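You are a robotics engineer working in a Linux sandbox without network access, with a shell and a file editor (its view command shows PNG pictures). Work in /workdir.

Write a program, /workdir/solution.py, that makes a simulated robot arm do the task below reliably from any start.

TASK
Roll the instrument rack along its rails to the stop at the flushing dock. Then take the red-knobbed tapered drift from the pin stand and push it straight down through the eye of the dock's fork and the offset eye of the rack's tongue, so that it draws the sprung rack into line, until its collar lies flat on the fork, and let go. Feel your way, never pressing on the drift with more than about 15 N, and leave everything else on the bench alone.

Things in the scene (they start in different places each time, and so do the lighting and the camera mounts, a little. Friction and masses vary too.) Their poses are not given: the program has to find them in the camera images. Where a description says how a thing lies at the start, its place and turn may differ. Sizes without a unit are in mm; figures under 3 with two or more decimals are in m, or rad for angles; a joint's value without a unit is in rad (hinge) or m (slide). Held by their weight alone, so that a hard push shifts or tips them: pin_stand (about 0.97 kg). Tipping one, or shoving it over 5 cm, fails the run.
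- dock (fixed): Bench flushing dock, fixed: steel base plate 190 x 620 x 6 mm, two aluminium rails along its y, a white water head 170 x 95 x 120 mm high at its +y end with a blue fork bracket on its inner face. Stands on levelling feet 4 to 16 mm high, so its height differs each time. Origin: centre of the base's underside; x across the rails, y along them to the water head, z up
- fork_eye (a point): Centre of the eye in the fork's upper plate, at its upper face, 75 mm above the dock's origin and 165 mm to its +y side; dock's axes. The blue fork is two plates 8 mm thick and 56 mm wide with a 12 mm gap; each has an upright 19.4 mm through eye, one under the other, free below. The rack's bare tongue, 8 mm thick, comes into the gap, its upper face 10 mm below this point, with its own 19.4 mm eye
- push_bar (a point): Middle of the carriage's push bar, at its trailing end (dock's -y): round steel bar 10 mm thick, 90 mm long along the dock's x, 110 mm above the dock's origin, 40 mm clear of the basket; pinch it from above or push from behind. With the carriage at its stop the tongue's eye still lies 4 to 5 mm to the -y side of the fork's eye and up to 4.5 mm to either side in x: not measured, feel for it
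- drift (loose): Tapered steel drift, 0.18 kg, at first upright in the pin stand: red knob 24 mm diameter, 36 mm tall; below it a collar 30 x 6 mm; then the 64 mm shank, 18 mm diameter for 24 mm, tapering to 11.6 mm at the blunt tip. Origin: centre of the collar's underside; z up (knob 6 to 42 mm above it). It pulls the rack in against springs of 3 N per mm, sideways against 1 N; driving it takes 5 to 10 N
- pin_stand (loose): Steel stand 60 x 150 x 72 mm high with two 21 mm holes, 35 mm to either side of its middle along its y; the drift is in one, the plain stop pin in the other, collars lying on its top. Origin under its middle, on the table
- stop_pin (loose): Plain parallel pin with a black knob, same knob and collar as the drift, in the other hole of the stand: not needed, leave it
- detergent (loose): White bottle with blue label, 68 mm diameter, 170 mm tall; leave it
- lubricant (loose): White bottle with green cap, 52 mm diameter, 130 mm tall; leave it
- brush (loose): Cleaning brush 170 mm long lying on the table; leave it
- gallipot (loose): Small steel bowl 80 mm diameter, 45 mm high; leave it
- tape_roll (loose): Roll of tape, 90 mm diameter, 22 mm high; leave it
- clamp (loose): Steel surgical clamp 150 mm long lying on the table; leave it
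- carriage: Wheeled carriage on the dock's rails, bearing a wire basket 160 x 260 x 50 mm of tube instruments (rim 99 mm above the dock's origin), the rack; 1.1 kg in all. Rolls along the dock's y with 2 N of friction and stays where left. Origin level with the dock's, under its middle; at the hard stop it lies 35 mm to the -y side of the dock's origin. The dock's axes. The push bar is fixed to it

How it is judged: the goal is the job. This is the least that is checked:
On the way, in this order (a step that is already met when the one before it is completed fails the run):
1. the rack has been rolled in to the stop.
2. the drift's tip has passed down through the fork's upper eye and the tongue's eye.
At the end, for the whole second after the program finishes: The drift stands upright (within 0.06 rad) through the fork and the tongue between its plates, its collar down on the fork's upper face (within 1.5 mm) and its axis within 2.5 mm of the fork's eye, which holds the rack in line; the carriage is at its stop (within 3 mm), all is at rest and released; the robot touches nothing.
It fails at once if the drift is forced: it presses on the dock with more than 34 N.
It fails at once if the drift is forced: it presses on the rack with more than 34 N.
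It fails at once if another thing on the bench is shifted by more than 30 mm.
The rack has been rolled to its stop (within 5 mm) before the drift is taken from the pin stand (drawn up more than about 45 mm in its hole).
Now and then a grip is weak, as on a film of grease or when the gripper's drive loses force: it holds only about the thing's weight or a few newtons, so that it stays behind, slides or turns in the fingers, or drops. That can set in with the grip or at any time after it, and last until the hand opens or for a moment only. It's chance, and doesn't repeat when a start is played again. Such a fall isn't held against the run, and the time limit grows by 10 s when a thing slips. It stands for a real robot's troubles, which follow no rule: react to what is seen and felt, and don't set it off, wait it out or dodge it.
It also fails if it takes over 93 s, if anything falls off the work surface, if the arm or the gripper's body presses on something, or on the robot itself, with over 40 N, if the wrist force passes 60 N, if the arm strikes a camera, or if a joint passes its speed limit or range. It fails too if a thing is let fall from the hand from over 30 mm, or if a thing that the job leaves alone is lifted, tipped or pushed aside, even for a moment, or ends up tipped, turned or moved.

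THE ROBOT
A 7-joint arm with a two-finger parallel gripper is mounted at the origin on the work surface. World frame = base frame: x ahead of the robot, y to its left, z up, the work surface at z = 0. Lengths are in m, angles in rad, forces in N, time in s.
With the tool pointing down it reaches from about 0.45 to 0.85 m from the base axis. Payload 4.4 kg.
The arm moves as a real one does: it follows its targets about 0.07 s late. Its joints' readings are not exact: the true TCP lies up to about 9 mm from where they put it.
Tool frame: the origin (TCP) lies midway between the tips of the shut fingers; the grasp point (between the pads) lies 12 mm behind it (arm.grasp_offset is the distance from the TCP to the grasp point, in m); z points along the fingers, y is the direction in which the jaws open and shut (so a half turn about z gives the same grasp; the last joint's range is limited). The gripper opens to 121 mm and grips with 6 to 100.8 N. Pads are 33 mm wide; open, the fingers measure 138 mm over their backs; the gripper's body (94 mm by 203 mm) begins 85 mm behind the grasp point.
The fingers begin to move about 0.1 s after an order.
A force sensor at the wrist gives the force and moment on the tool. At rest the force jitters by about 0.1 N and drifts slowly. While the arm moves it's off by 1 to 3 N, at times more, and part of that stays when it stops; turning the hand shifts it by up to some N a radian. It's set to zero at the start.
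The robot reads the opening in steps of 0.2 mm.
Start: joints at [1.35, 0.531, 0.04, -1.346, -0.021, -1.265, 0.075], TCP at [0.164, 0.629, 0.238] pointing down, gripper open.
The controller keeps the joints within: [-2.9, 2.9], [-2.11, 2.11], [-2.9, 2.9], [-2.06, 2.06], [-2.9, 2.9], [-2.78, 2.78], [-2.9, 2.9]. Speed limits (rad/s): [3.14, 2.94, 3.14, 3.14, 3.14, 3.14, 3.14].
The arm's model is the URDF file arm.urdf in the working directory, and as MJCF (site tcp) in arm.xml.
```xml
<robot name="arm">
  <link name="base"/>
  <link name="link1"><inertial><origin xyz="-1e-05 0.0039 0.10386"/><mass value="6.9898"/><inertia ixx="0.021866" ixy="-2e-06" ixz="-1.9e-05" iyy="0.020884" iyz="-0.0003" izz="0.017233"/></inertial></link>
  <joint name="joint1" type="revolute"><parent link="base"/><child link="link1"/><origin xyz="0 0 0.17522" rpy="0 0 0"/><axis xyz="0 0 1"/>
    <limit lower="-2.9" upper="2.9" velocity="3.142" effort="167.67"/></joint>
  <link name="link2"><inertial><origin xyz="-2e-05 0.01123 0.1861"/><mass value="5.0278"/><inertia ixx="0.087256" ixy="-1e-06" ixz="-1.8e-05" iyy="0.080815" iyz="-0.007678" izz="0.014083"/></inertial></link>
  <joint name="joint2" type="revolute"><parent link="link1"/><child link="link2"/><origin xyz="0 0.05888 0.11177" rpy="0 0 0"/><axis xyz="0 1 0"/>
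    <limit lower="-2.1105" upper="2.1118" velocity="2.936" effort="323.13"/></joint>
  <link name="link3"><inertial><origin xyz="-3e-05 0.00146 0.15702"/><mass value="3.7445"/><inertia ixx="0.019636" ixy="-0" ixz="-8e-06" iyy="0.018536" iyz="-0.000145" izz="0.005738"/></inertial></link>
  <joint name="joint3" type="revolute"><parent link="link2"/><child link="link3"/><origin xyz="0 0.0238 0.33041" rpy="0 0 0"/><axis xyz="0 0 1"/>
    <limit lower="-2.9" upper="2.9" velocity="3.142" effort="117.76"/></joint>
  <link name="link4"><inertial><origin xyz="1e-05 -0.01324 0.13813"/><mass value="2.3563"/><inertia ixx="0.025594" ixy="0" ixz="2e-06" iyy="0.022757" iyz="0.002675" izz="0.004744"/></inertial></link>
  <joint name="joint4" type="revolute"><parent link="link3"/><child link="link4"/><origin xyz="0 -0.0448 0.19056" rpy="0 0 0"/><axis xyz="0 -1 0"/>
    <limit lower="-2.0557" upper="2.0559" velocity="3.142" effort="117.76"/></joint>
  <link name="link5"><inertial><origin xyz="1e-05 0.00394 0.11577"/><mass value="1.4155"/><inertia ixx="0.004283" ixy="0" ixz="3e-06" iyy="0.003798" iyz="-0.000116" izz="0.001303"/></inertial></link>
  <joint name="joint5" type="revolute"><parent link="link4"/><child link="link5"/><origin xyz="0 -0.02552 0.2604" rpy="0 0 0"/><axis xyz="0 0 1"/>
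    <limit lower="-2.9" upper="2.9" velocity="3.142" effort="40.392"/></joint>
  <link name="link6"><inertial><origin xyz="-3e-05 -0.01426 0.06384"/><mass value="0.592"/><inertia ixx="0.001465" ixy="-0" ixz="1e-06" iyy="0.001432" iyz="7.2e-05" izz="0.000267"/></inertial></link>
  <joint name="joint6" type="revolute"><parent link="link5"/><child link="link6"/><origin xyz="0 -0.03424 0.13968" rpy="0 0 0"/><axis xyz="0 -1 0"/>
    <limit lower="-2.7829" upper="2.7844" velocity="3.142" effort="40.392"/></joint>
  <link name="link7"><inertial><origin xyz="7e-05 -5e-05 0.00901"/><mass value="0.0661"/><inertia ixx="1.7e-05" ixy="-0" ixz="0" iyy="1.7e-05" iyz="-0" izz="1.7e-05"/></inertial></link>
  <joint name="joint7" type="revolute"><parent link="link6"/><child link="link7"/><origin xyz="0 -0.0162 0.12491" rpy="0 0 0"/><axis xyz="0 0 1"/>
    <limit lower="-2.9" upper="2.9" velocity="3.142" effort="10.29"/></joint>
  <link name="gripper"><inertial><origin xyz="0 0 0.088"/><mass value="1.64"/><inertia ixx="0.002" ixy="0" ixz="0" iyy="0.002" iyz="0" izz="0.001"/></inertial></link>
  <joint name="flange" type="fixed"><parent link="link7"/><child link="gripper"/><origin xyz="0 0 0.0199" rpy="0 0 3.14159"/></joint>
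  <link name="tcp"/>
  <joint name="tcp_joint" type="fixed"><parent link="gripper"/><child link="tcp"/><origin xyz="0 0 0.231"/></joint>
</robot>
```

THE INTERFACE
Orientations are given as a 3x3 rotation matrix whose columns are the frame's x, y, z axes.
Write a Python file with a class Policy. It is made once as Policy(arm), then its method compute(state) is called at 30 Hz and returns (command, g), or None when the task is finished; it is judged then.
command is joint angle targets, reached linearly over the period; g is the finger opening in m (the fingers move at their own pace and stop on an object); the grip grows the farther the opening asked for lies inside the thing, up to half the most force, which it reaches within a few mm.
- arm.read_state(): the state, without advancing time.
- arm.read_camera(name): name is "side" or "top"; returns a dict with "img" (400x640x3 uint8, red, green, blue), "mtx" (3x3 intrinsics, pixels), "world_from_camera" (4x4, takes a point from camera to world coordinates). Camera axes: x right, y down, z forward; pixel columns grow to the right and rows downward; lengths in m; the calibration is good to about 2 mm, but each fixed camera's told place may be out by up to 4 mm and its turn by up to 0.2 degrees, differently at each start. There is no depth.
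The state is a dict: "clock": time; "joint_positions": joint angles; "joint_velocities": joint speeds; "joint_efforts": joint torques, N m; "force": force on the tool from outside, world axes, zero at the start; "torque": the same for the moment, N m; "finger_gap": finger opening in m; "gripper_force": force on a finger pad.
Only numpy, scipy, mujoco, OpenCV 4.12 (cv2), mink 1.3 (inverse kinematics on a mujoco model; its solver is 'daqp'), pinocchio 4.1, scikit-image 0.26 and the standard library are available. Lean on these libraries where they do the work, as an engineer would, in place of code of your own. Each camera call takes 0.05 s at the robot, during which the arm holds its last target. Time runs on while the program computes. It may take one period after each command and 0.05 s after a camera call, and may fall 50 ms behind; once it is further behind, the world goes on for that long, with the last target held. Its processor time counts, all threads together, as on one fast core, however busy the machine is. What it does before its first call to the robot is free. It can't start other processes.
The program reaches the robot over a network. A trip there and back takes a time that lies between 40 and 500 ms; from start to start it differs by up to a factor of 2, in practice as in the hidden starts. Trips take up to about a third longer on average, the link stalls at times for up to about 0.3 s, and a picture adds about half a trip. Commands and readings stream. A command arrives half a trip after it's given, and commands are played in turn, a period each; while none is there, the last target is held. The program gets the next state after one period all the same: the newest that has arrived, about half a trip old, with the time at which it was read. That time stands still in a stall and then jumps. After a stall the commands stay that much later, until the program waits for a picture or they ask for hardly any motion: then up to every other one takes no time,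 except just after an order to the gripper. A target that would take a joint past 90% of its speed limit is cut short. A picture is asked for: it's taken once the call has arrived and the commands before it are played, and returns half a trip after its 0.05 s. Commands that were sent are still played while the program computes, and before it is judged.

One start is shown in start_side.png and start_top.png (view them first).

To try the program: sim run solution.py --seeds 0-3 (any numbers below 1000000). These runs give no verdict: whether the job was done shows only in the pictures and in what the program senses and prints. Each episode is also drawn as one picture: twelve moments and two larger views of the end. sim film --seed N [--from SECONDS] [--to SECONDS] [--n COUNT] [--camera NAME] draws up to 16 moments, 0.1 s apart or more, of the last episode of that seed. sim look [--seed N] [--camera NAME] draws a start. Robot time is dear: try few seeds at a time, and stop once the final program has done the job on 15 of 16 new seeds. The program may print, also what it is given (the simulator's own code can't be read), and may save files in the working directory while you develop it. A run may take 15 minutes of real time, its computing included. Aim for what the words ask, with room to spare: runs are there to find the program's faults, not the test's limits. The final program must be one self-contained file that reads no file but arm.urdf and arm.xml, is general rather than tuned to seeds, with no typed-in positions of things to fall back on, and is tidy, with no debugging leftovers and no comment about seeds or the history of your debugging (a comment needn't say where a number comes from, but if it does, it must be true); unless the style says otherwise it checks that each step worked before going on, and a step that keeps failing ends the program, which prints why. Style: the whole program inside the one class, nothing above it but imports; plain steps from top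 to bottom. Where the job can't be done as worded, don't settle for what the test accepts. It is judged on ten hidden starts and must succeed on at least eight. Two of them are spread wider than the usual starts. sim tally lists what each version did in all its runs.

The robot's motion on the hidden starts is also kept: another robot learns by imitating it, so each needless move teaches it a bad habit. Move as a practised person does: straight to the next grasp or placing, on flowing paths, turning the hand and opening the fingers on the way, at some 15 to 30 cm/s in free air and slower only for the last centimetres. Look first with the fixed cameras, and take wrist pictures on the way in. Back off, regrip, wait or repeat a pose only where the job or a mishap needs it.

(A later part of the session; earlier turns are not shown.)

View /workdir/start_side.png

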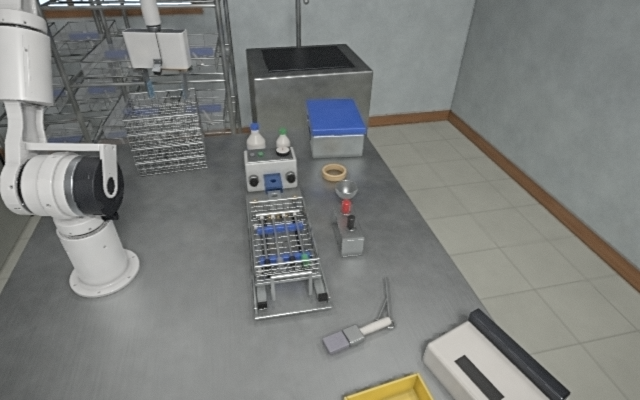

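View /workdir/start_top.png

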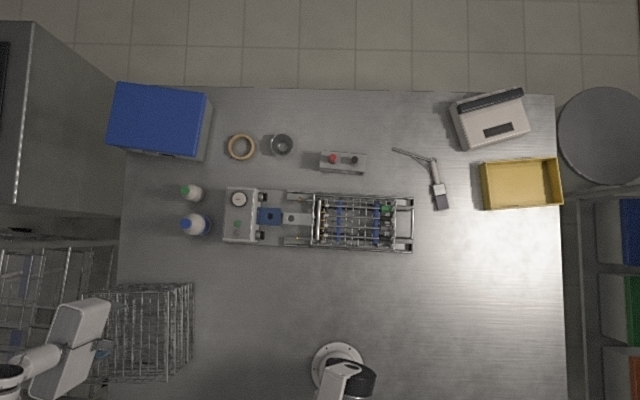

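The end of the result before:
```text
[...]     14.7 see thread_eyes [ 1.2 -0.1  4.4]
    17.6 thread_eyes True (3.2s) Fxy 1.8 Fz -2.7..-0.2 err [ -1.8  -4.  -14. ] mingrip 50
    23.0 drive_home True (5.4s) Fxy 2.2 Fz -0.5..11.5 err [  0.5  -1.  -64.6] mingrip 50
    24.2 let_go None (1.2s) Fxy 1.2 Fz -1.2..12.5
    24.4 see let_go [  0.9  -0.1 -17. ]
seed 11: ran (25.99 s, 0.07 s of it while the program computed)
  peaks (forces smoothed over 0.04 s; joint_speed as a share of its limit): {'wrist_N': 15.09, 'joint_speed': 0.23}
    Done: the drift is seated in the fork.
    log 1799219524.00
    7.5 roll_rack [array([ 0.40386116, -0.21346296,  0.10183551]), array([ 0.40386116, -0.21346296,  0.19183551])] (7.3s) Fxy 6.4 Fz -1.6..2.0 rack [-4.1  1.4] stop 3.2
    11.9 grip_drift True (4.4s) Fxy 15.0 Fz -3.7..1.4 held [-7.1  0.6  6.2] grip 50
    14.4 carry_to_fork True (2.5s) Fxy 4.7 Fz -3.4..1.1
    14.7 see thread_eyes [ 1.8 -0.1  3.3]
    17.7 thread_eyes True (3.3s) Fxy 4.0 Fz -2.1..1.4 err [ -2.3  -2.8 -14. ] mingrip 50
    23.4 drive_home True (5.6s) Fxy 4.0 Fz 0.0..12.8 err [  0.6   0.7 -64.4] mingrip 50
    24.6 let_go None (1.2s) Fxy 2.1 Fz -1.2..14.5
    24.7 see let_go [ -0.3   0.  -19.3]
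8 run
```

```bash
cd /tmp; python p.py 8; python l.py 456.21 19 27.6 6; echo; python l.py 541.51 10.4 12 2;python l.py 541.51 15.2 17 2; echo;  python l.py 523.44 10.2 12 2; echo; python l.py 450.34 11.3 12.6 2
```

View /tmp/a.png

```text
drive_ 19.03 [ 447.5  192.4  132.2] [-0.3  0.2 -5.0] [ 0.2  1.4  3.5] 16.0 23.0 50.3 d 35.0
drive_ 19.23 [ 447.5  192.7  128.2] [-0.2  0.2 -5.1] [-0.2  1.5  5.8] 16.0 23.0 50.3 d 38.9
drive_ 19.43 [ 447.6  193.1  124.4] [-0.4  0.2 -4.2] [-0.5  1.7  9.3] 16.0 23.0 50.3 d 42.8
drive_ 19.63 [ 447.5  193.5  120.7] [-0.4  0.2 -3.6] [-0.5  1.3  9.3] 16.0 23.0 50.3 d 46.4
drive_ 19.83 [ 447.5  193.6  117.8] [-0.4  0.1 -3.3] [-0.4  0.3 10.1] 16.0 23.0 50.3 d 49.4
drive_ 20.03 [ 447.5  193.7  115.2] [-0.5  0.1 -2.9] [-0.4  0.2 11.5] 16.0 23.0 50.3 d 51.9
drive_ 20.15 [ 447.6  193.7  113.9] [-0.5  0.1 -3.1] [-0.6  0.6 11.8] 16.0 23.0 50.3 d 53.3
drive_ 20.43 [ 447.6  193.7  112.1] [-0.5  0.1 -2.7] [-0.9  0.4 11.3] 16.0 23.0 50.3 d 55.0
drive_ 20.63 [ 447.6  193.7  110.8] [-0.5  0.1 -3.5] [-0.6 -0.0 11.0] 16.0 23.0 50.3 d 56.4
drive_ 20.83 [ 447.6  193.7  108.6] [-0.6  0.1 -3.0] [-0.3  0.0 11.1] 16.0 23.0 50.3 d 58.5
drive_ 21.03 [ 447.6  193.7  106.7] [-0.6  0.1 -2.1] [-0.4 -0.2 10.8] 16.0 23.0 50.3 d 60.4
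drive_ 21.23 [ 447.6  193.7  105.5] [-0.6  0.1 -1.4] [-0.2 -0.1 11.2] 16.0 23.0 50.3 d 61.6
drive_ 21.43 [ 447.6  193.7  104.9] [-0.6  0.1 -1.0] [-0.4 -0.0 11.3] 16.0 23.0 50.3 d 62.3
drive_ 21.63 [ 447.6  193.7  104.5] [-0.6  0.1 -0.8] [-0.3 -0.2 11.5] 16.0 23.0 50.3 d 62.7
drive_ 21.83 [ 447.6  193.7  104.4] [-0.6  0.1 -0.8] [-0.0 -0.3 11.6] 16.0 23.0 50.3 d 62.8
drive_ 22.03 [ 447.6  193.7  104.2] [-0.6  0.1 -0.8] [-0.3 -0.1 11.3] 16.0 23.0 50.3 d 62.9
drive_ 22.23 [ 447.6  193.7  104.0] [-0.6  0.1 -0.8] [-0.4 -0.2 11.4] 16.0 23.0 50.3 d 63.1
drive_ 22.43 [ 447.6  193.7  103.9] [-0.6  0.1 -0.8] [-0.2 -0.3 11.2] 16.0 23.0 50.3 d 63.3
drive_ 22.63 [ 447.6  193.7  103.7] [-0.6  0.1 -0.8] [-0.5 -0.1 11.6] 16.0 23.0 50.3 d 63.4
drive_ 22.82 [ 447.6  193.7  103.6] [-0.6  0.1 -0.8] [-0.4 -0.2 11.2] 16.0 23.0 50.3 d 63.6
drive_ 23.03 [ 447.6  193.7  103.4] [-0.6  0.1 -0.8] [-0.4 -0.4 11.7] 16.0 23.0 50.3 d 63.8
drive_ 23.23 [ 447.6  193.7  103.2] [-0.6  0.1 -0.8] [-0.2 -0.3 11.3] 16.0 23.0 50.3 d 63.9
drive_ 23.43 [ 447.6  193.7  103.1] [-0.6  0.1 -0.8] [-0.5 -0.3 11.6] 16.0 23.0 50.3 d 64.1
drive_ 23.63 [ 447.6  193.7  102.9] [-0.6  0.1 -0.8] [-0.3 -0.2 11.1] 16.0 23.0 50.3 d 64.2
drive_ 23.82 [ 447.6  193.7  102.8] [-0.6  0.1 -0.8] [-0.1 -0.5 11.4] 16.0 23.0 50.3 d 64.4
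drive_ 24.03 [ 447.6  193.7  102.6] [-0.6  0.1 -0.8] [-0.3 -0.3 11.7] 16.0 23.0 50.3 d 64.5
drive_ 24.23 [ 447.6  193.7  102.4] [-0.6  0.1 -0.8] [-0.1 -0.4 11.1] 16.0 23.0 50.3 d 64.7
drive_ 24.43 [ 447.6  193.7  102.3] [-0.6  0.0 -0.8] [-0.4 -0.5 11.5] 16.0 23.0 50.3 d 64.9
drive_ 24.63 [ 447.6  193.7  102.1] [-0.6  0.0 -0.8] [-0.2 -0.3 11.3] 16.0 23.0 50.3 d 65.0
drive_ 24.83 [ 447.6  193.7  102.0] [-0.6 -0.0 -0.8] [-0.3 -0.5 11.6] 16.0 23.0 50.3 d 65.2
drive_ 25.03 [ 447.6  193.7  101.8] [-0.6 -0.1 -0.8] [-0.2 -0.3 11.1] 16.0 23.0 50.3 d 65.3
drive_ 25.23 [ 447.6  193.7  101.7] [-0.6 -0.1 -0.8] [-0.2 -0.4 11.6] 16.0 23.0 50.3 d 65.5
drive_ 25.43 [ 447.6  193.7  101.5] [-0.6 -0.1 -0.8] [-0.0 -0.4 11.4] 16.0 23.0 50.3 d 65.7
drive_ 25.63 [ 447.6  193.7  101.3] [-0.6 -0.1 -0.8] [-0.2 -0.4 11.4] 16.0 23.0 50.3 d 65.8
drive_ 25.83 [ 447.6  193.7  101.2] [-0.6 -0.1 -0.8] [ 0.1 -0.6 11.4] 16.0 23.0 50.3 d 66.0
drive_ 26.01 [ 447.6  193.7  101.0] [-0.6 -0.2 -0.9] [-0.1 -0.3 11.6] 16.0 23.0 50.3 d 66.1
drive_ 26.23 [ 447.6  193.7  100.9] [-0.5 -0.2 -0.9] [-0.1 -0.4 11.3] 16.0 23.0 50.3 d 66.3
drive_ 26.43 [ 447.6  193.7  100.7] [-0.5 -0.2 -0.8] [-0.1 -0.4 11.5] 16.0 23.0 50.3 d 66.4
drive_ 26.63 [ 447.6  193.7  100.6] [-0.5 -0.2 -0.8] [-0.0 -0.5 11.5] 16.0 23.0 50.3 d 66.6
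drive_ 26.82 [ 447.6  193.7  100.4] [-0.5 -0.3 -0.8] [ 0.1 -0.4 11.2] 16.0 23.0 50.3 d 66.8
drive_ 27.03 [ 447.6  193.7  100.2] [-0.5 -0.3 -0.8] [-0.2 -0.7 12.1] 16.0 23.0 50.3 d 66.9
drive_ 27.23 [ 447.6  193.6  100.2] [-0.5 -0.4 -1.0] [-0.6 -0.7 13.9] 16.0 23.0 50.3 d 66.9
let_go 27.43 [ 447.6  193.6  100.2] [ 0.0  0.0  0.0] [-0.9 -0.7 16.4] 54.0 23.0 50.3 d 67.0

grip_d 10.41 [ 649.8 -180.8   89.9] [ 0.9 -0.1  0.1] [ 1.5  0.3 -0.2] 28.2 34.4 0.5 d 0.0
grip_d 10.47 [ 650.0 -180.9   90.0] [ 2.3 -0.2 -0.0] [ 1.1  0.2 -0.5] 26.5 32.7 0.4 d 0.0
grip_d 10.54 [ 650.2 -180.9   90.1] [ 3.8 -0.2 -0.1] [-0.0  0.6 -0.9] 24.8 31.0 0.3 d 0.0
grip_d 10.61 [ 651.7 -181.3   90.8] [ 3.3  0.1 -0.8] [-0.0  0.5  0.4] 23.2 29.3 0.0 d 0.0
grip_d 10.68 [ 653.6 -181.7   91.2] [ 1.4  0.5 -1.2] [ 0.0  0.1  0.5] 21.5 27.6 0.0 d 0.0
grip_d 10.74 [ 655.1 -181.8   90.9] [-0.0  0.7 -0.9] [-1.0 -0.1  1.5] 19.8 25.9 0.9 d 0.0
grip_d 10.81 [ 654.9 -181.8   90.2] [ 0.1  0.6 -0.2] [-1.3  0.2  0.9] 18.2 24.4 0.7 d 0.0
grip_d 10.88 [ 654.9 -181.8   90.0] [ 0.1  0.6 -0.0] [-0.4 -0.1  2.9] 16.0 23.2 48.7 d 0.0
grip_d 10.94 [ 654.9 -181.7   90.1] [ 0.1  0.6 -0.1] [-0.9 -0.4  2.2] 16.0 23.0 50.4 d 0.0
carry_ 11.00 [ 654.9 -181.7   90.1] [ 0.1  0.6  1.2] [-0.8 -0.6  2.1] 16.0 23.0 50.4 d 71.6
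carry_ 11.02 [ 654.9 -181.7   90.1] [ 0.1  0.6  4.4] [-0.8 -0.4  2.1] 16.0 23.0 50.4 d 71.6
carry_ 11.02 [ 654.9 -181.7   90.1] [ 0.1  0.6  9.5] [-0.8 -0.4  2.1] 16.0 23.0 50.4 d 71.6
carry_ 11.02 [ 654.9 -181.7   90.1] [  0.1   0.6  14.8] [-0.8 -0.4  2.1] 16.0 23.0 50.4 d 71.6
carry_ 11.28 [ 655.0 -181.4   90.0] [  0.0   0.3  20.2] [ 0.1 -0.3  0.1] 16.0 23.7 5.1 d 71.6
carry_ 11.33 [ 654.9 -181.4   90.2] [  0.1   0.2  25.3] [ 0.9 -0.2 -1.0] 16.0 23.7 5.1 d 71.4
carry_ 11.40 [ 654.7 -181.3   92.1] [  0.3   0.2  28.9] [ 1.2  0.1 -1.9] 16.0 23.7 5.1 d 69.6
carry_ 11.47 [ 654.6 -181.3   97.2] [  0.4   0.1  30.8] [ 0.9  0.0 -1.3] 16.0 23.7 5.1 d 64.4
carry_ 11.54 [ 654.7 -181.3  103.3] [  0.4   0.2  34.0] [ 0.2 -0.0 -0.4] 16.0 23.7 5.1 d 58.4
carry_ 11.61 [ 654.8 -181.3  109.3] [  0.3   0.2  39.4] [-0.2  0.2 -0.1] 16.0 23.5 5.1 d 52.3
carry_ 11.67 [ 654.9 -181.4  114.3] [  0.1   0.2  48.2] [ 0.1  0.2 -0.7] 16.0 23.2 5.0 d 47.4
let_go 11.73 [ 654.9 -181.4  119.8] [  0.1   0.2  49.7] [ 0.3  0.0 -0.2] 54.0 19.1 0.0 d 41.9
let_go 11.81 [ 655.0 -181.3  126.6] [  0.0   0.2  42.8] [ 0.3 -0.3 -0.4] 54.0 16.7 0.0 d 35.0
let_go 11.88 [ 654.7 -181.3  134.8] [  0.3   0.1  34.7] [ 0.1  0.2 -0.6] 54.0 16.2 0.0 d 26.9
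let_go 11.93 [ 654.6 -181.3  144.1] [  0.4   0.1  25.4] [ 0.6  0.2 -1.4] 54.0 16.0 0.0 d 17.6
grip_d 15.20 [ 649.1 -180.5   89.9] [ 0.0 -0.1  0.1] [ 0.3  0.1  0.1] 29.8 36.3 0.0 d 71.7
grip_d 15.26 [ 649.1 -180.5   90.0] [ 0.0 -0.1  0.0] [ 0.4  0.1  0.0] 28.2 34.8 0.0 d 71.7
grip_d 15.33 [ 649.4 -180.6   90.0] [ 1.4 -0.1 -0.0] [ 1.0  0.0 -0.6] 26.5 32.9 0.5 d 71.6
grip_d 15.40 [ 649.7 -180.6   90.1] [ 2.8 -0.1 -0.1] [ 2.2  0.2  0.2] 24.8 31.2 1.2 d 71.5
grip_d 15.47 [ 650.5 -180.8   90.6] [ 3.6 -0.0 -0.6] [ 0.7  0.2 -0.5] 23.2 29.5 0.5 d 71.1
grip_d 15.53 [ 651.8 -181.2   91.1] [ 2.3  0.3 -1.1] [ 0.0  0.4  0.3] 21.5 27.8 0.0 d 70.6
grip_d 15.60 [ 653.3 -181.6   91.1] [ 0.8  0.7 -1.1] [ 0.1  0.1  0.0] 19.8 26.1 0.0 d 70.6
grip_d 15.67 [ 654.2 -181.8   90.5] [-0.1  0.9 -0.5] [-1.0  0.1  1.5] 18.2 24.7 0.8 d 71.1
grip_d 15.72 [ 654.0 -181.8   90.2] [ 0.1  0.9 -0.2] [-1.1  0.2  5.1] 16.0 23.5 27.3 d 71.5
grip_d 15.80 [ 654.0 -181.7   90.2] [ 0.1  0.9 -0.2] [-1.7 -0.4  4.4] 16.0 23.0 50.4 d 71.5
carry_ 15.87 [ 654.1 -181.7   90.2] [ 0.0  0.9  1.0] [-2.0 -1.0  4.4] 16.0 23.0 50.4 d 71.6
carry_ 15.93 [ 654.1 -181.7   90.2] [ 0.0  0.8  4.2] [-2.2 -1.4  4.3] 16.0 23.0 50.4 d 71.6
carry_ 16.00 [ 654.1 -181.6   90.2] [ 0.0  0.8  9.3] [-0.3 -2.1  1.5] 16.0 23.0 50.4 d 71.6
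carry_ 16.07 [ 653.8 -181.2   90.8] [  0.3   0.3  14.1] [ 2.0 -0.9 -4.6] 16.0 23.0 50.4 d 71.0
carry_ 16.13 [ 653.8 -180.8   93.8] [ 0.3 -0.0 16.4] [ 2.5 -0.8 -5.0] 16.0 23.0 50.4 d 68.0
carry_ 16.20 [ 653.9 -180.7   99.4] [ 0.2 -0.1 16.1] [ 1.9 -0.5 -3.8] 16.0 23.0 50.4 d 62.4
carry_ 16.27 [ 653.9 -180.7  105.7] [ 0.2 -0.2 15.2] [ 0.9 -0.1 -2.4] 16.0 23.0 50.4 d 56.1
carry_ 16.32 [ 654.0 -180.6  111.0] [ 0.1 -0.2 16.9] [ 0.5 -0.4 -2.0] 16.0 23.0 50.4 d 50.8
carry_ 16.40 [ 653.9 -180.6  117.4] [ 0.2 -0.3 19.8] [ 0.2 -0.2 -2.3] 16.0 23.0 50.4 d 44.4
carry_ 16.46 [ 653.9 -180.6  122.2] [ 0.2 -0.3 26.4] [ 0.1  0.7 -3.3] 16.0 23.0 50.4 d 39.6
carry_ 16.53 [ 653.6 -180.5  130.0] [ 0.5 -0.4 32.3] [-0.1  0.1 -3.6] 16.0 23.0 50.4 d 31.8
carry_ 16.60 [ 653.4 -180.5  139.6] [ 0.6 -0.4 36.2] [ 0.0 -0.3 -3.4] 16.0 23.0 50.4 d 22.3
carry_ 16.66 [ 653.5 -180.6  150.0] [ 0.6 -0.3 37.1] [-0.2  0.2 -3.8] 16.0 23.0 50.4 d 11.8
carry_ 16.73 [ 653.7 -180.7  165.7] [ 0.4 -0.2 30.5] [ 0.2  0.4 -2.0] 16.0 23.0 50.4 d -3.9
carry_ 16.79 [ 654.1 -180.8  177.9] [-0.2  0.3 25.1] [ 0.1  0.4 -0.7] 16.0 23.0 50.4 d -16.1
carry_ 16.86 [ 654.5 -180.9  189.8] [-2.0  3.2 19.4] [ 0.3  0.1 -1.4] 16.0 23.0 50.4 d -28.0
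carry_ 16.93 [ 654.6 -180.9  199.8] [-5.2  9.2 15.2] [ 0.4  0.7 -0.5] 16.0 23.0 50.4 d -38.0
carry_ 17.00 [ 654.0 -180.3  205.8] [-9.1 17.4 14.2] [ 0.8 -1.1 -1.4] 16.0 23.0 50.4 d -44.0

grip_d 10.22 [ 700.2 -109.5   89.9] [ 0.1  0.0  0.1] [-0.1 -0.1  0.0] 28.2 33.6 0.0 d 0.0
grip_d 10.29 [ 700.3 -109.5   90.0] [ 0.1  0.0  0.0] [ 0.0 -0.1  0.2] 26.5 31.9 0.0 d 0.0
grip_d 10.36 [ 700.3 -109.5   90.0] [ 0.0  0.0  0.0] [ 0.0 -0.1 -0.2] 24.8 30.5 0.0 d 0.0
grip_d 10.43 [ 700.3 -109.5   90.0] [ 0.0  0.0  0.0] [-0.1 -0.1 -0.1] 23.2 28.8 0.0 d 0.0
grip_d 10.49 [ 700.3 -109.5   90.0] [ 0.0  0.0  0.0] [ 0.1 -0.0  0.0] 21.5 27.1 0.0 d 0.0
grip_d 10.55 [ 700.3 -109.5   90.0] [-0.0  0.0  0.0] [-0.1 -0.2 -0.0] 19.8 25.7 0.0 d 0.0
grip_d 10.62 [ 700.5 -109.5   90.0] [ 0.1  0.0 -0.0] [ 0.7 -0.3 -1.0] 18.2 23.7 9.1 d 0.0
grip_d 10.69 [ 700.5 -109.5   90.0] [ 0.1  0.0 -0.0] [-0.1 -0.4 -1.1] 16.0 23.0 50.3 d 0.0
carry_ 10.76 [ 700.6 -109.5   90.1] [-0.1  0.0  0.5] [ 0.0 -0.3 -1.8] 16.0 23.0 50.3 d 75.9
carry_ 10.82 [ 700.7 -109.5   90.1] [-0.1  0.0  2.4] [-0.0 -0.0 -2.0] 16.0 23.0 50.3 d 75.8
carry_ 10.90 [ 700.7 -109.5   90.3] [-0.2  0.0  6.5] [ 0.2 -0.1 -2.4] 16.0 23.0 50.3 d 75.7
carry_ 10.96 [ 700.4 -109.5   91.3] [  0.1   0.1  10.9] [ 0.1  0.0 -3.0] 16.0 23.0 50.3 d 74.7
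carry_ 11.03 [ 700.0 -109.6   94.5] [  0.5   0.1  12.9] [-0.4  0.1 -3.5] 16.0 23.0 50.3 d 71.5
carry_ 11.09 [ 700.2 -109.7  100.0] [  0.4   0.3  12.7] [-0.4  0.4 -2.1] 16.0 23.0 50.3 d 66.0
carry_ 11.16 [ 700.7 -109.9  106.2] [-0.1  0.4 11.8] [-0.4 -0.3 -2.0] 16.0 23.0 50.3 d 59.8
carry_ 11.22 [ 700.9 -109.8  112.1] [-0.4  0.4 11.8] [ 0.3 -0.2 -2.5] 16.0 23.0 50.3 d 53.9
carry_ 11.29 [ 700.9 -109.8  117.6] [-0.3  0.3 14.3] [-0.1 -0.1 -2.0] 16.0 23.0 50.3 d 48.4
carry_ 11.36 [ 700.7 -109.7  123.0] [-0.1  0.3 19.1] [-0.1 -0.7 -3.0] 16.0 23.0 50.3 d 43.0
carry_ 11.43 [ 700.2 -109.7  129.8] [  0.3   0.2  24.6] [-0.1 -0.5 -3.6] 16.0 23.0 50.3 d 36.1
carry_ 11.50 [ 700.0 -109.7  140.5] [  0.5   0.2  28.2] [-0.2 -0.7 -3.1] 16.0 23.0 50.3 d 25.5
carry_ 11.56 [ 700.1 -109.8  151.0] [  0.5   0.3  30.4] [-0.1 -0.5 -3.6] 16.0 23.0 50.3 d 14.9
carry_ 11.62 [ 700.2 -109.9  165.1] [  0.4   0.4  27.0] [-1.0 -0.8 -3.1] 16.0 23.0 50.3 d 0.9
carry_ 11.69 [ 700.7 -110.1  179.3] [-0.1  0.6 21.2] [-0.7 -0.3 -1.6] 16.0 23.0 50.3 d -13.3
carry_ 11.76 [ 701.1 -110.2  191.3] [-1.6  2.1 16.0] [ 0.3  0.2 -1.5] 16.0 23.0 50.3 d -25.3
carry_ 11.82 [ 701.1 -110.3  200.5] [-4.7  6.2 13.4] [-0.1 -0.2 -1.1] 16.0 23.0 50.3 d -34.5
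carry_ 11.89 [ 700.3 -109.8  206.9] [-9.1 12.6 12.8] [ 0.9 -1.3 -1.4] 16.0 23.0 50.3 d -40.9
carry_ 11.96 [ 697.6 -107.0  212.2] [-13.4  19.0  12.5] [ 1.1 -1.6 -1.7] 16.0 23.0 50.3 d -46.2

grip_d 11.33 [711.6 -76.9  89.9] [ 0.2 -0.0  0.1] [ 0.2 -0.1  0.2] 28.2 35.3 0.0 d 0.0
grip_d 11.39 [711.6 -76.9  89.9] [ 0.2 -0.0  0.1] [ 0.1  0.0  0.2] 26.5 33.9 0.0 d 0.0
grip_d 11.46 [711.6 -76.9  89.9] [ 0.1 -0.0  0.1] [ 0.0  0.0  0.1] 24.8 32.4 0.0 d 0.0
grip_d 11.53 [711.8 -76.9  90.0] [ 1.6 -0.2  0.0] [ 0.7 -0.1 -0.4] 23.2 30.7 0.3 d 0.0
grip_d 11.60 [711.9 -76.9  90.0] [ 3.2 -0.4 -0.0] [ 0.6 -0.0 -0.3] 21.5 28.8 0.3 d 0.0
grip_d 11.67 [712.1 -77.0  90.1] [ 3.2 -0.4 -0.1] [ 1.2 -0.1 -0.1] 19.8 27.1 0.8 d 0.0
grip_d 11.73 [713.6 -77.1  90.9] [ 1.7 -0.3 -0.9] [-0.0 -0.1  0.3] 18.2 25.4 0.0 d 0.0
grip_d 11.80 [715.0 -77.2  91.3] [ 0.3 -0.1 -1.3] [-1.3 -0.1  2.1] 16.5 23.7 11.5 d 0.0
grip_d 11.87 [715.3 -77.3  91.2] [ 0.1 -0.0 -1.2] [-4.8  1.6 11.1] 16.0 23.2 50.4 d 0.0
carry_ 11.92 [715.3 -77.3  91.2] [ 0.1 -0.0 -0.6] [-4.7  1.3  8.9] 16.0 23.2 50.4 d 78.9
carry_ 11.99 [715.3 -77.3  91.2] [ 0.1 -0.0  1.3] [-4.7  1.6  9.1] 16.0 23.2 50.4 d 78.9
carry_ 12.07 [715.3 -77.3  91.2] [ 0.1 -0.0  5.6] [-4.6  1.5  9.0] 16.0 23.2 50.4 d 78.9
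carry_ 12.12 [715.2 -77.3  91.2] [ 0.1 -0.0 10.9] [-3.4  1.4  7.3] 16.0 23.2 50.4 d 78.9
carry_ 12.19 [715.3 -77.4  91.5] [  0.0   0.0  15.9] [ 0.2 -0.1 -2.5] 16.0 23.2 50.4 d 78.6
carry_ 12.26 [714.9 -77.5  93.6] [  0.4   0.1  19.0] [-0.0  0.1 -2.7] 16.0 23.2 50.4 d 76.5
carry_ 12.32 [714.7 -77.6  98.5] [  0.6   0.3  19.4] [-0.6  0.2 -2.0] 16.0 23.2 50.4 d 71.6
carry_ 12.39 [715.2 -77.8 104.7] [  0.2   0.4  19.1] [ 0.5 -0.4 -1.5] 16.0 23.2 50.4 d 65.4
carry_ 12.47 [715.6 -77.8 111.6] [-0.2  0.5 20.1] [ 0.6  0.3 -1.6] 16.0 23.2 50.4 d 58.5
carry_ 12.53 [715.6 -77.8 116.6] [-0.3  0.4 25.3] [ 0.2 -0.4 -1.8] 16.0 23.2 50.4 d 53.5
carry_ 12.59 [715.5 -77.7 122.1] [-0.1  0.4 32.1] [ 0.2 -0.2 -2.1] 16.0 23.2 50.4 d 48.0
```

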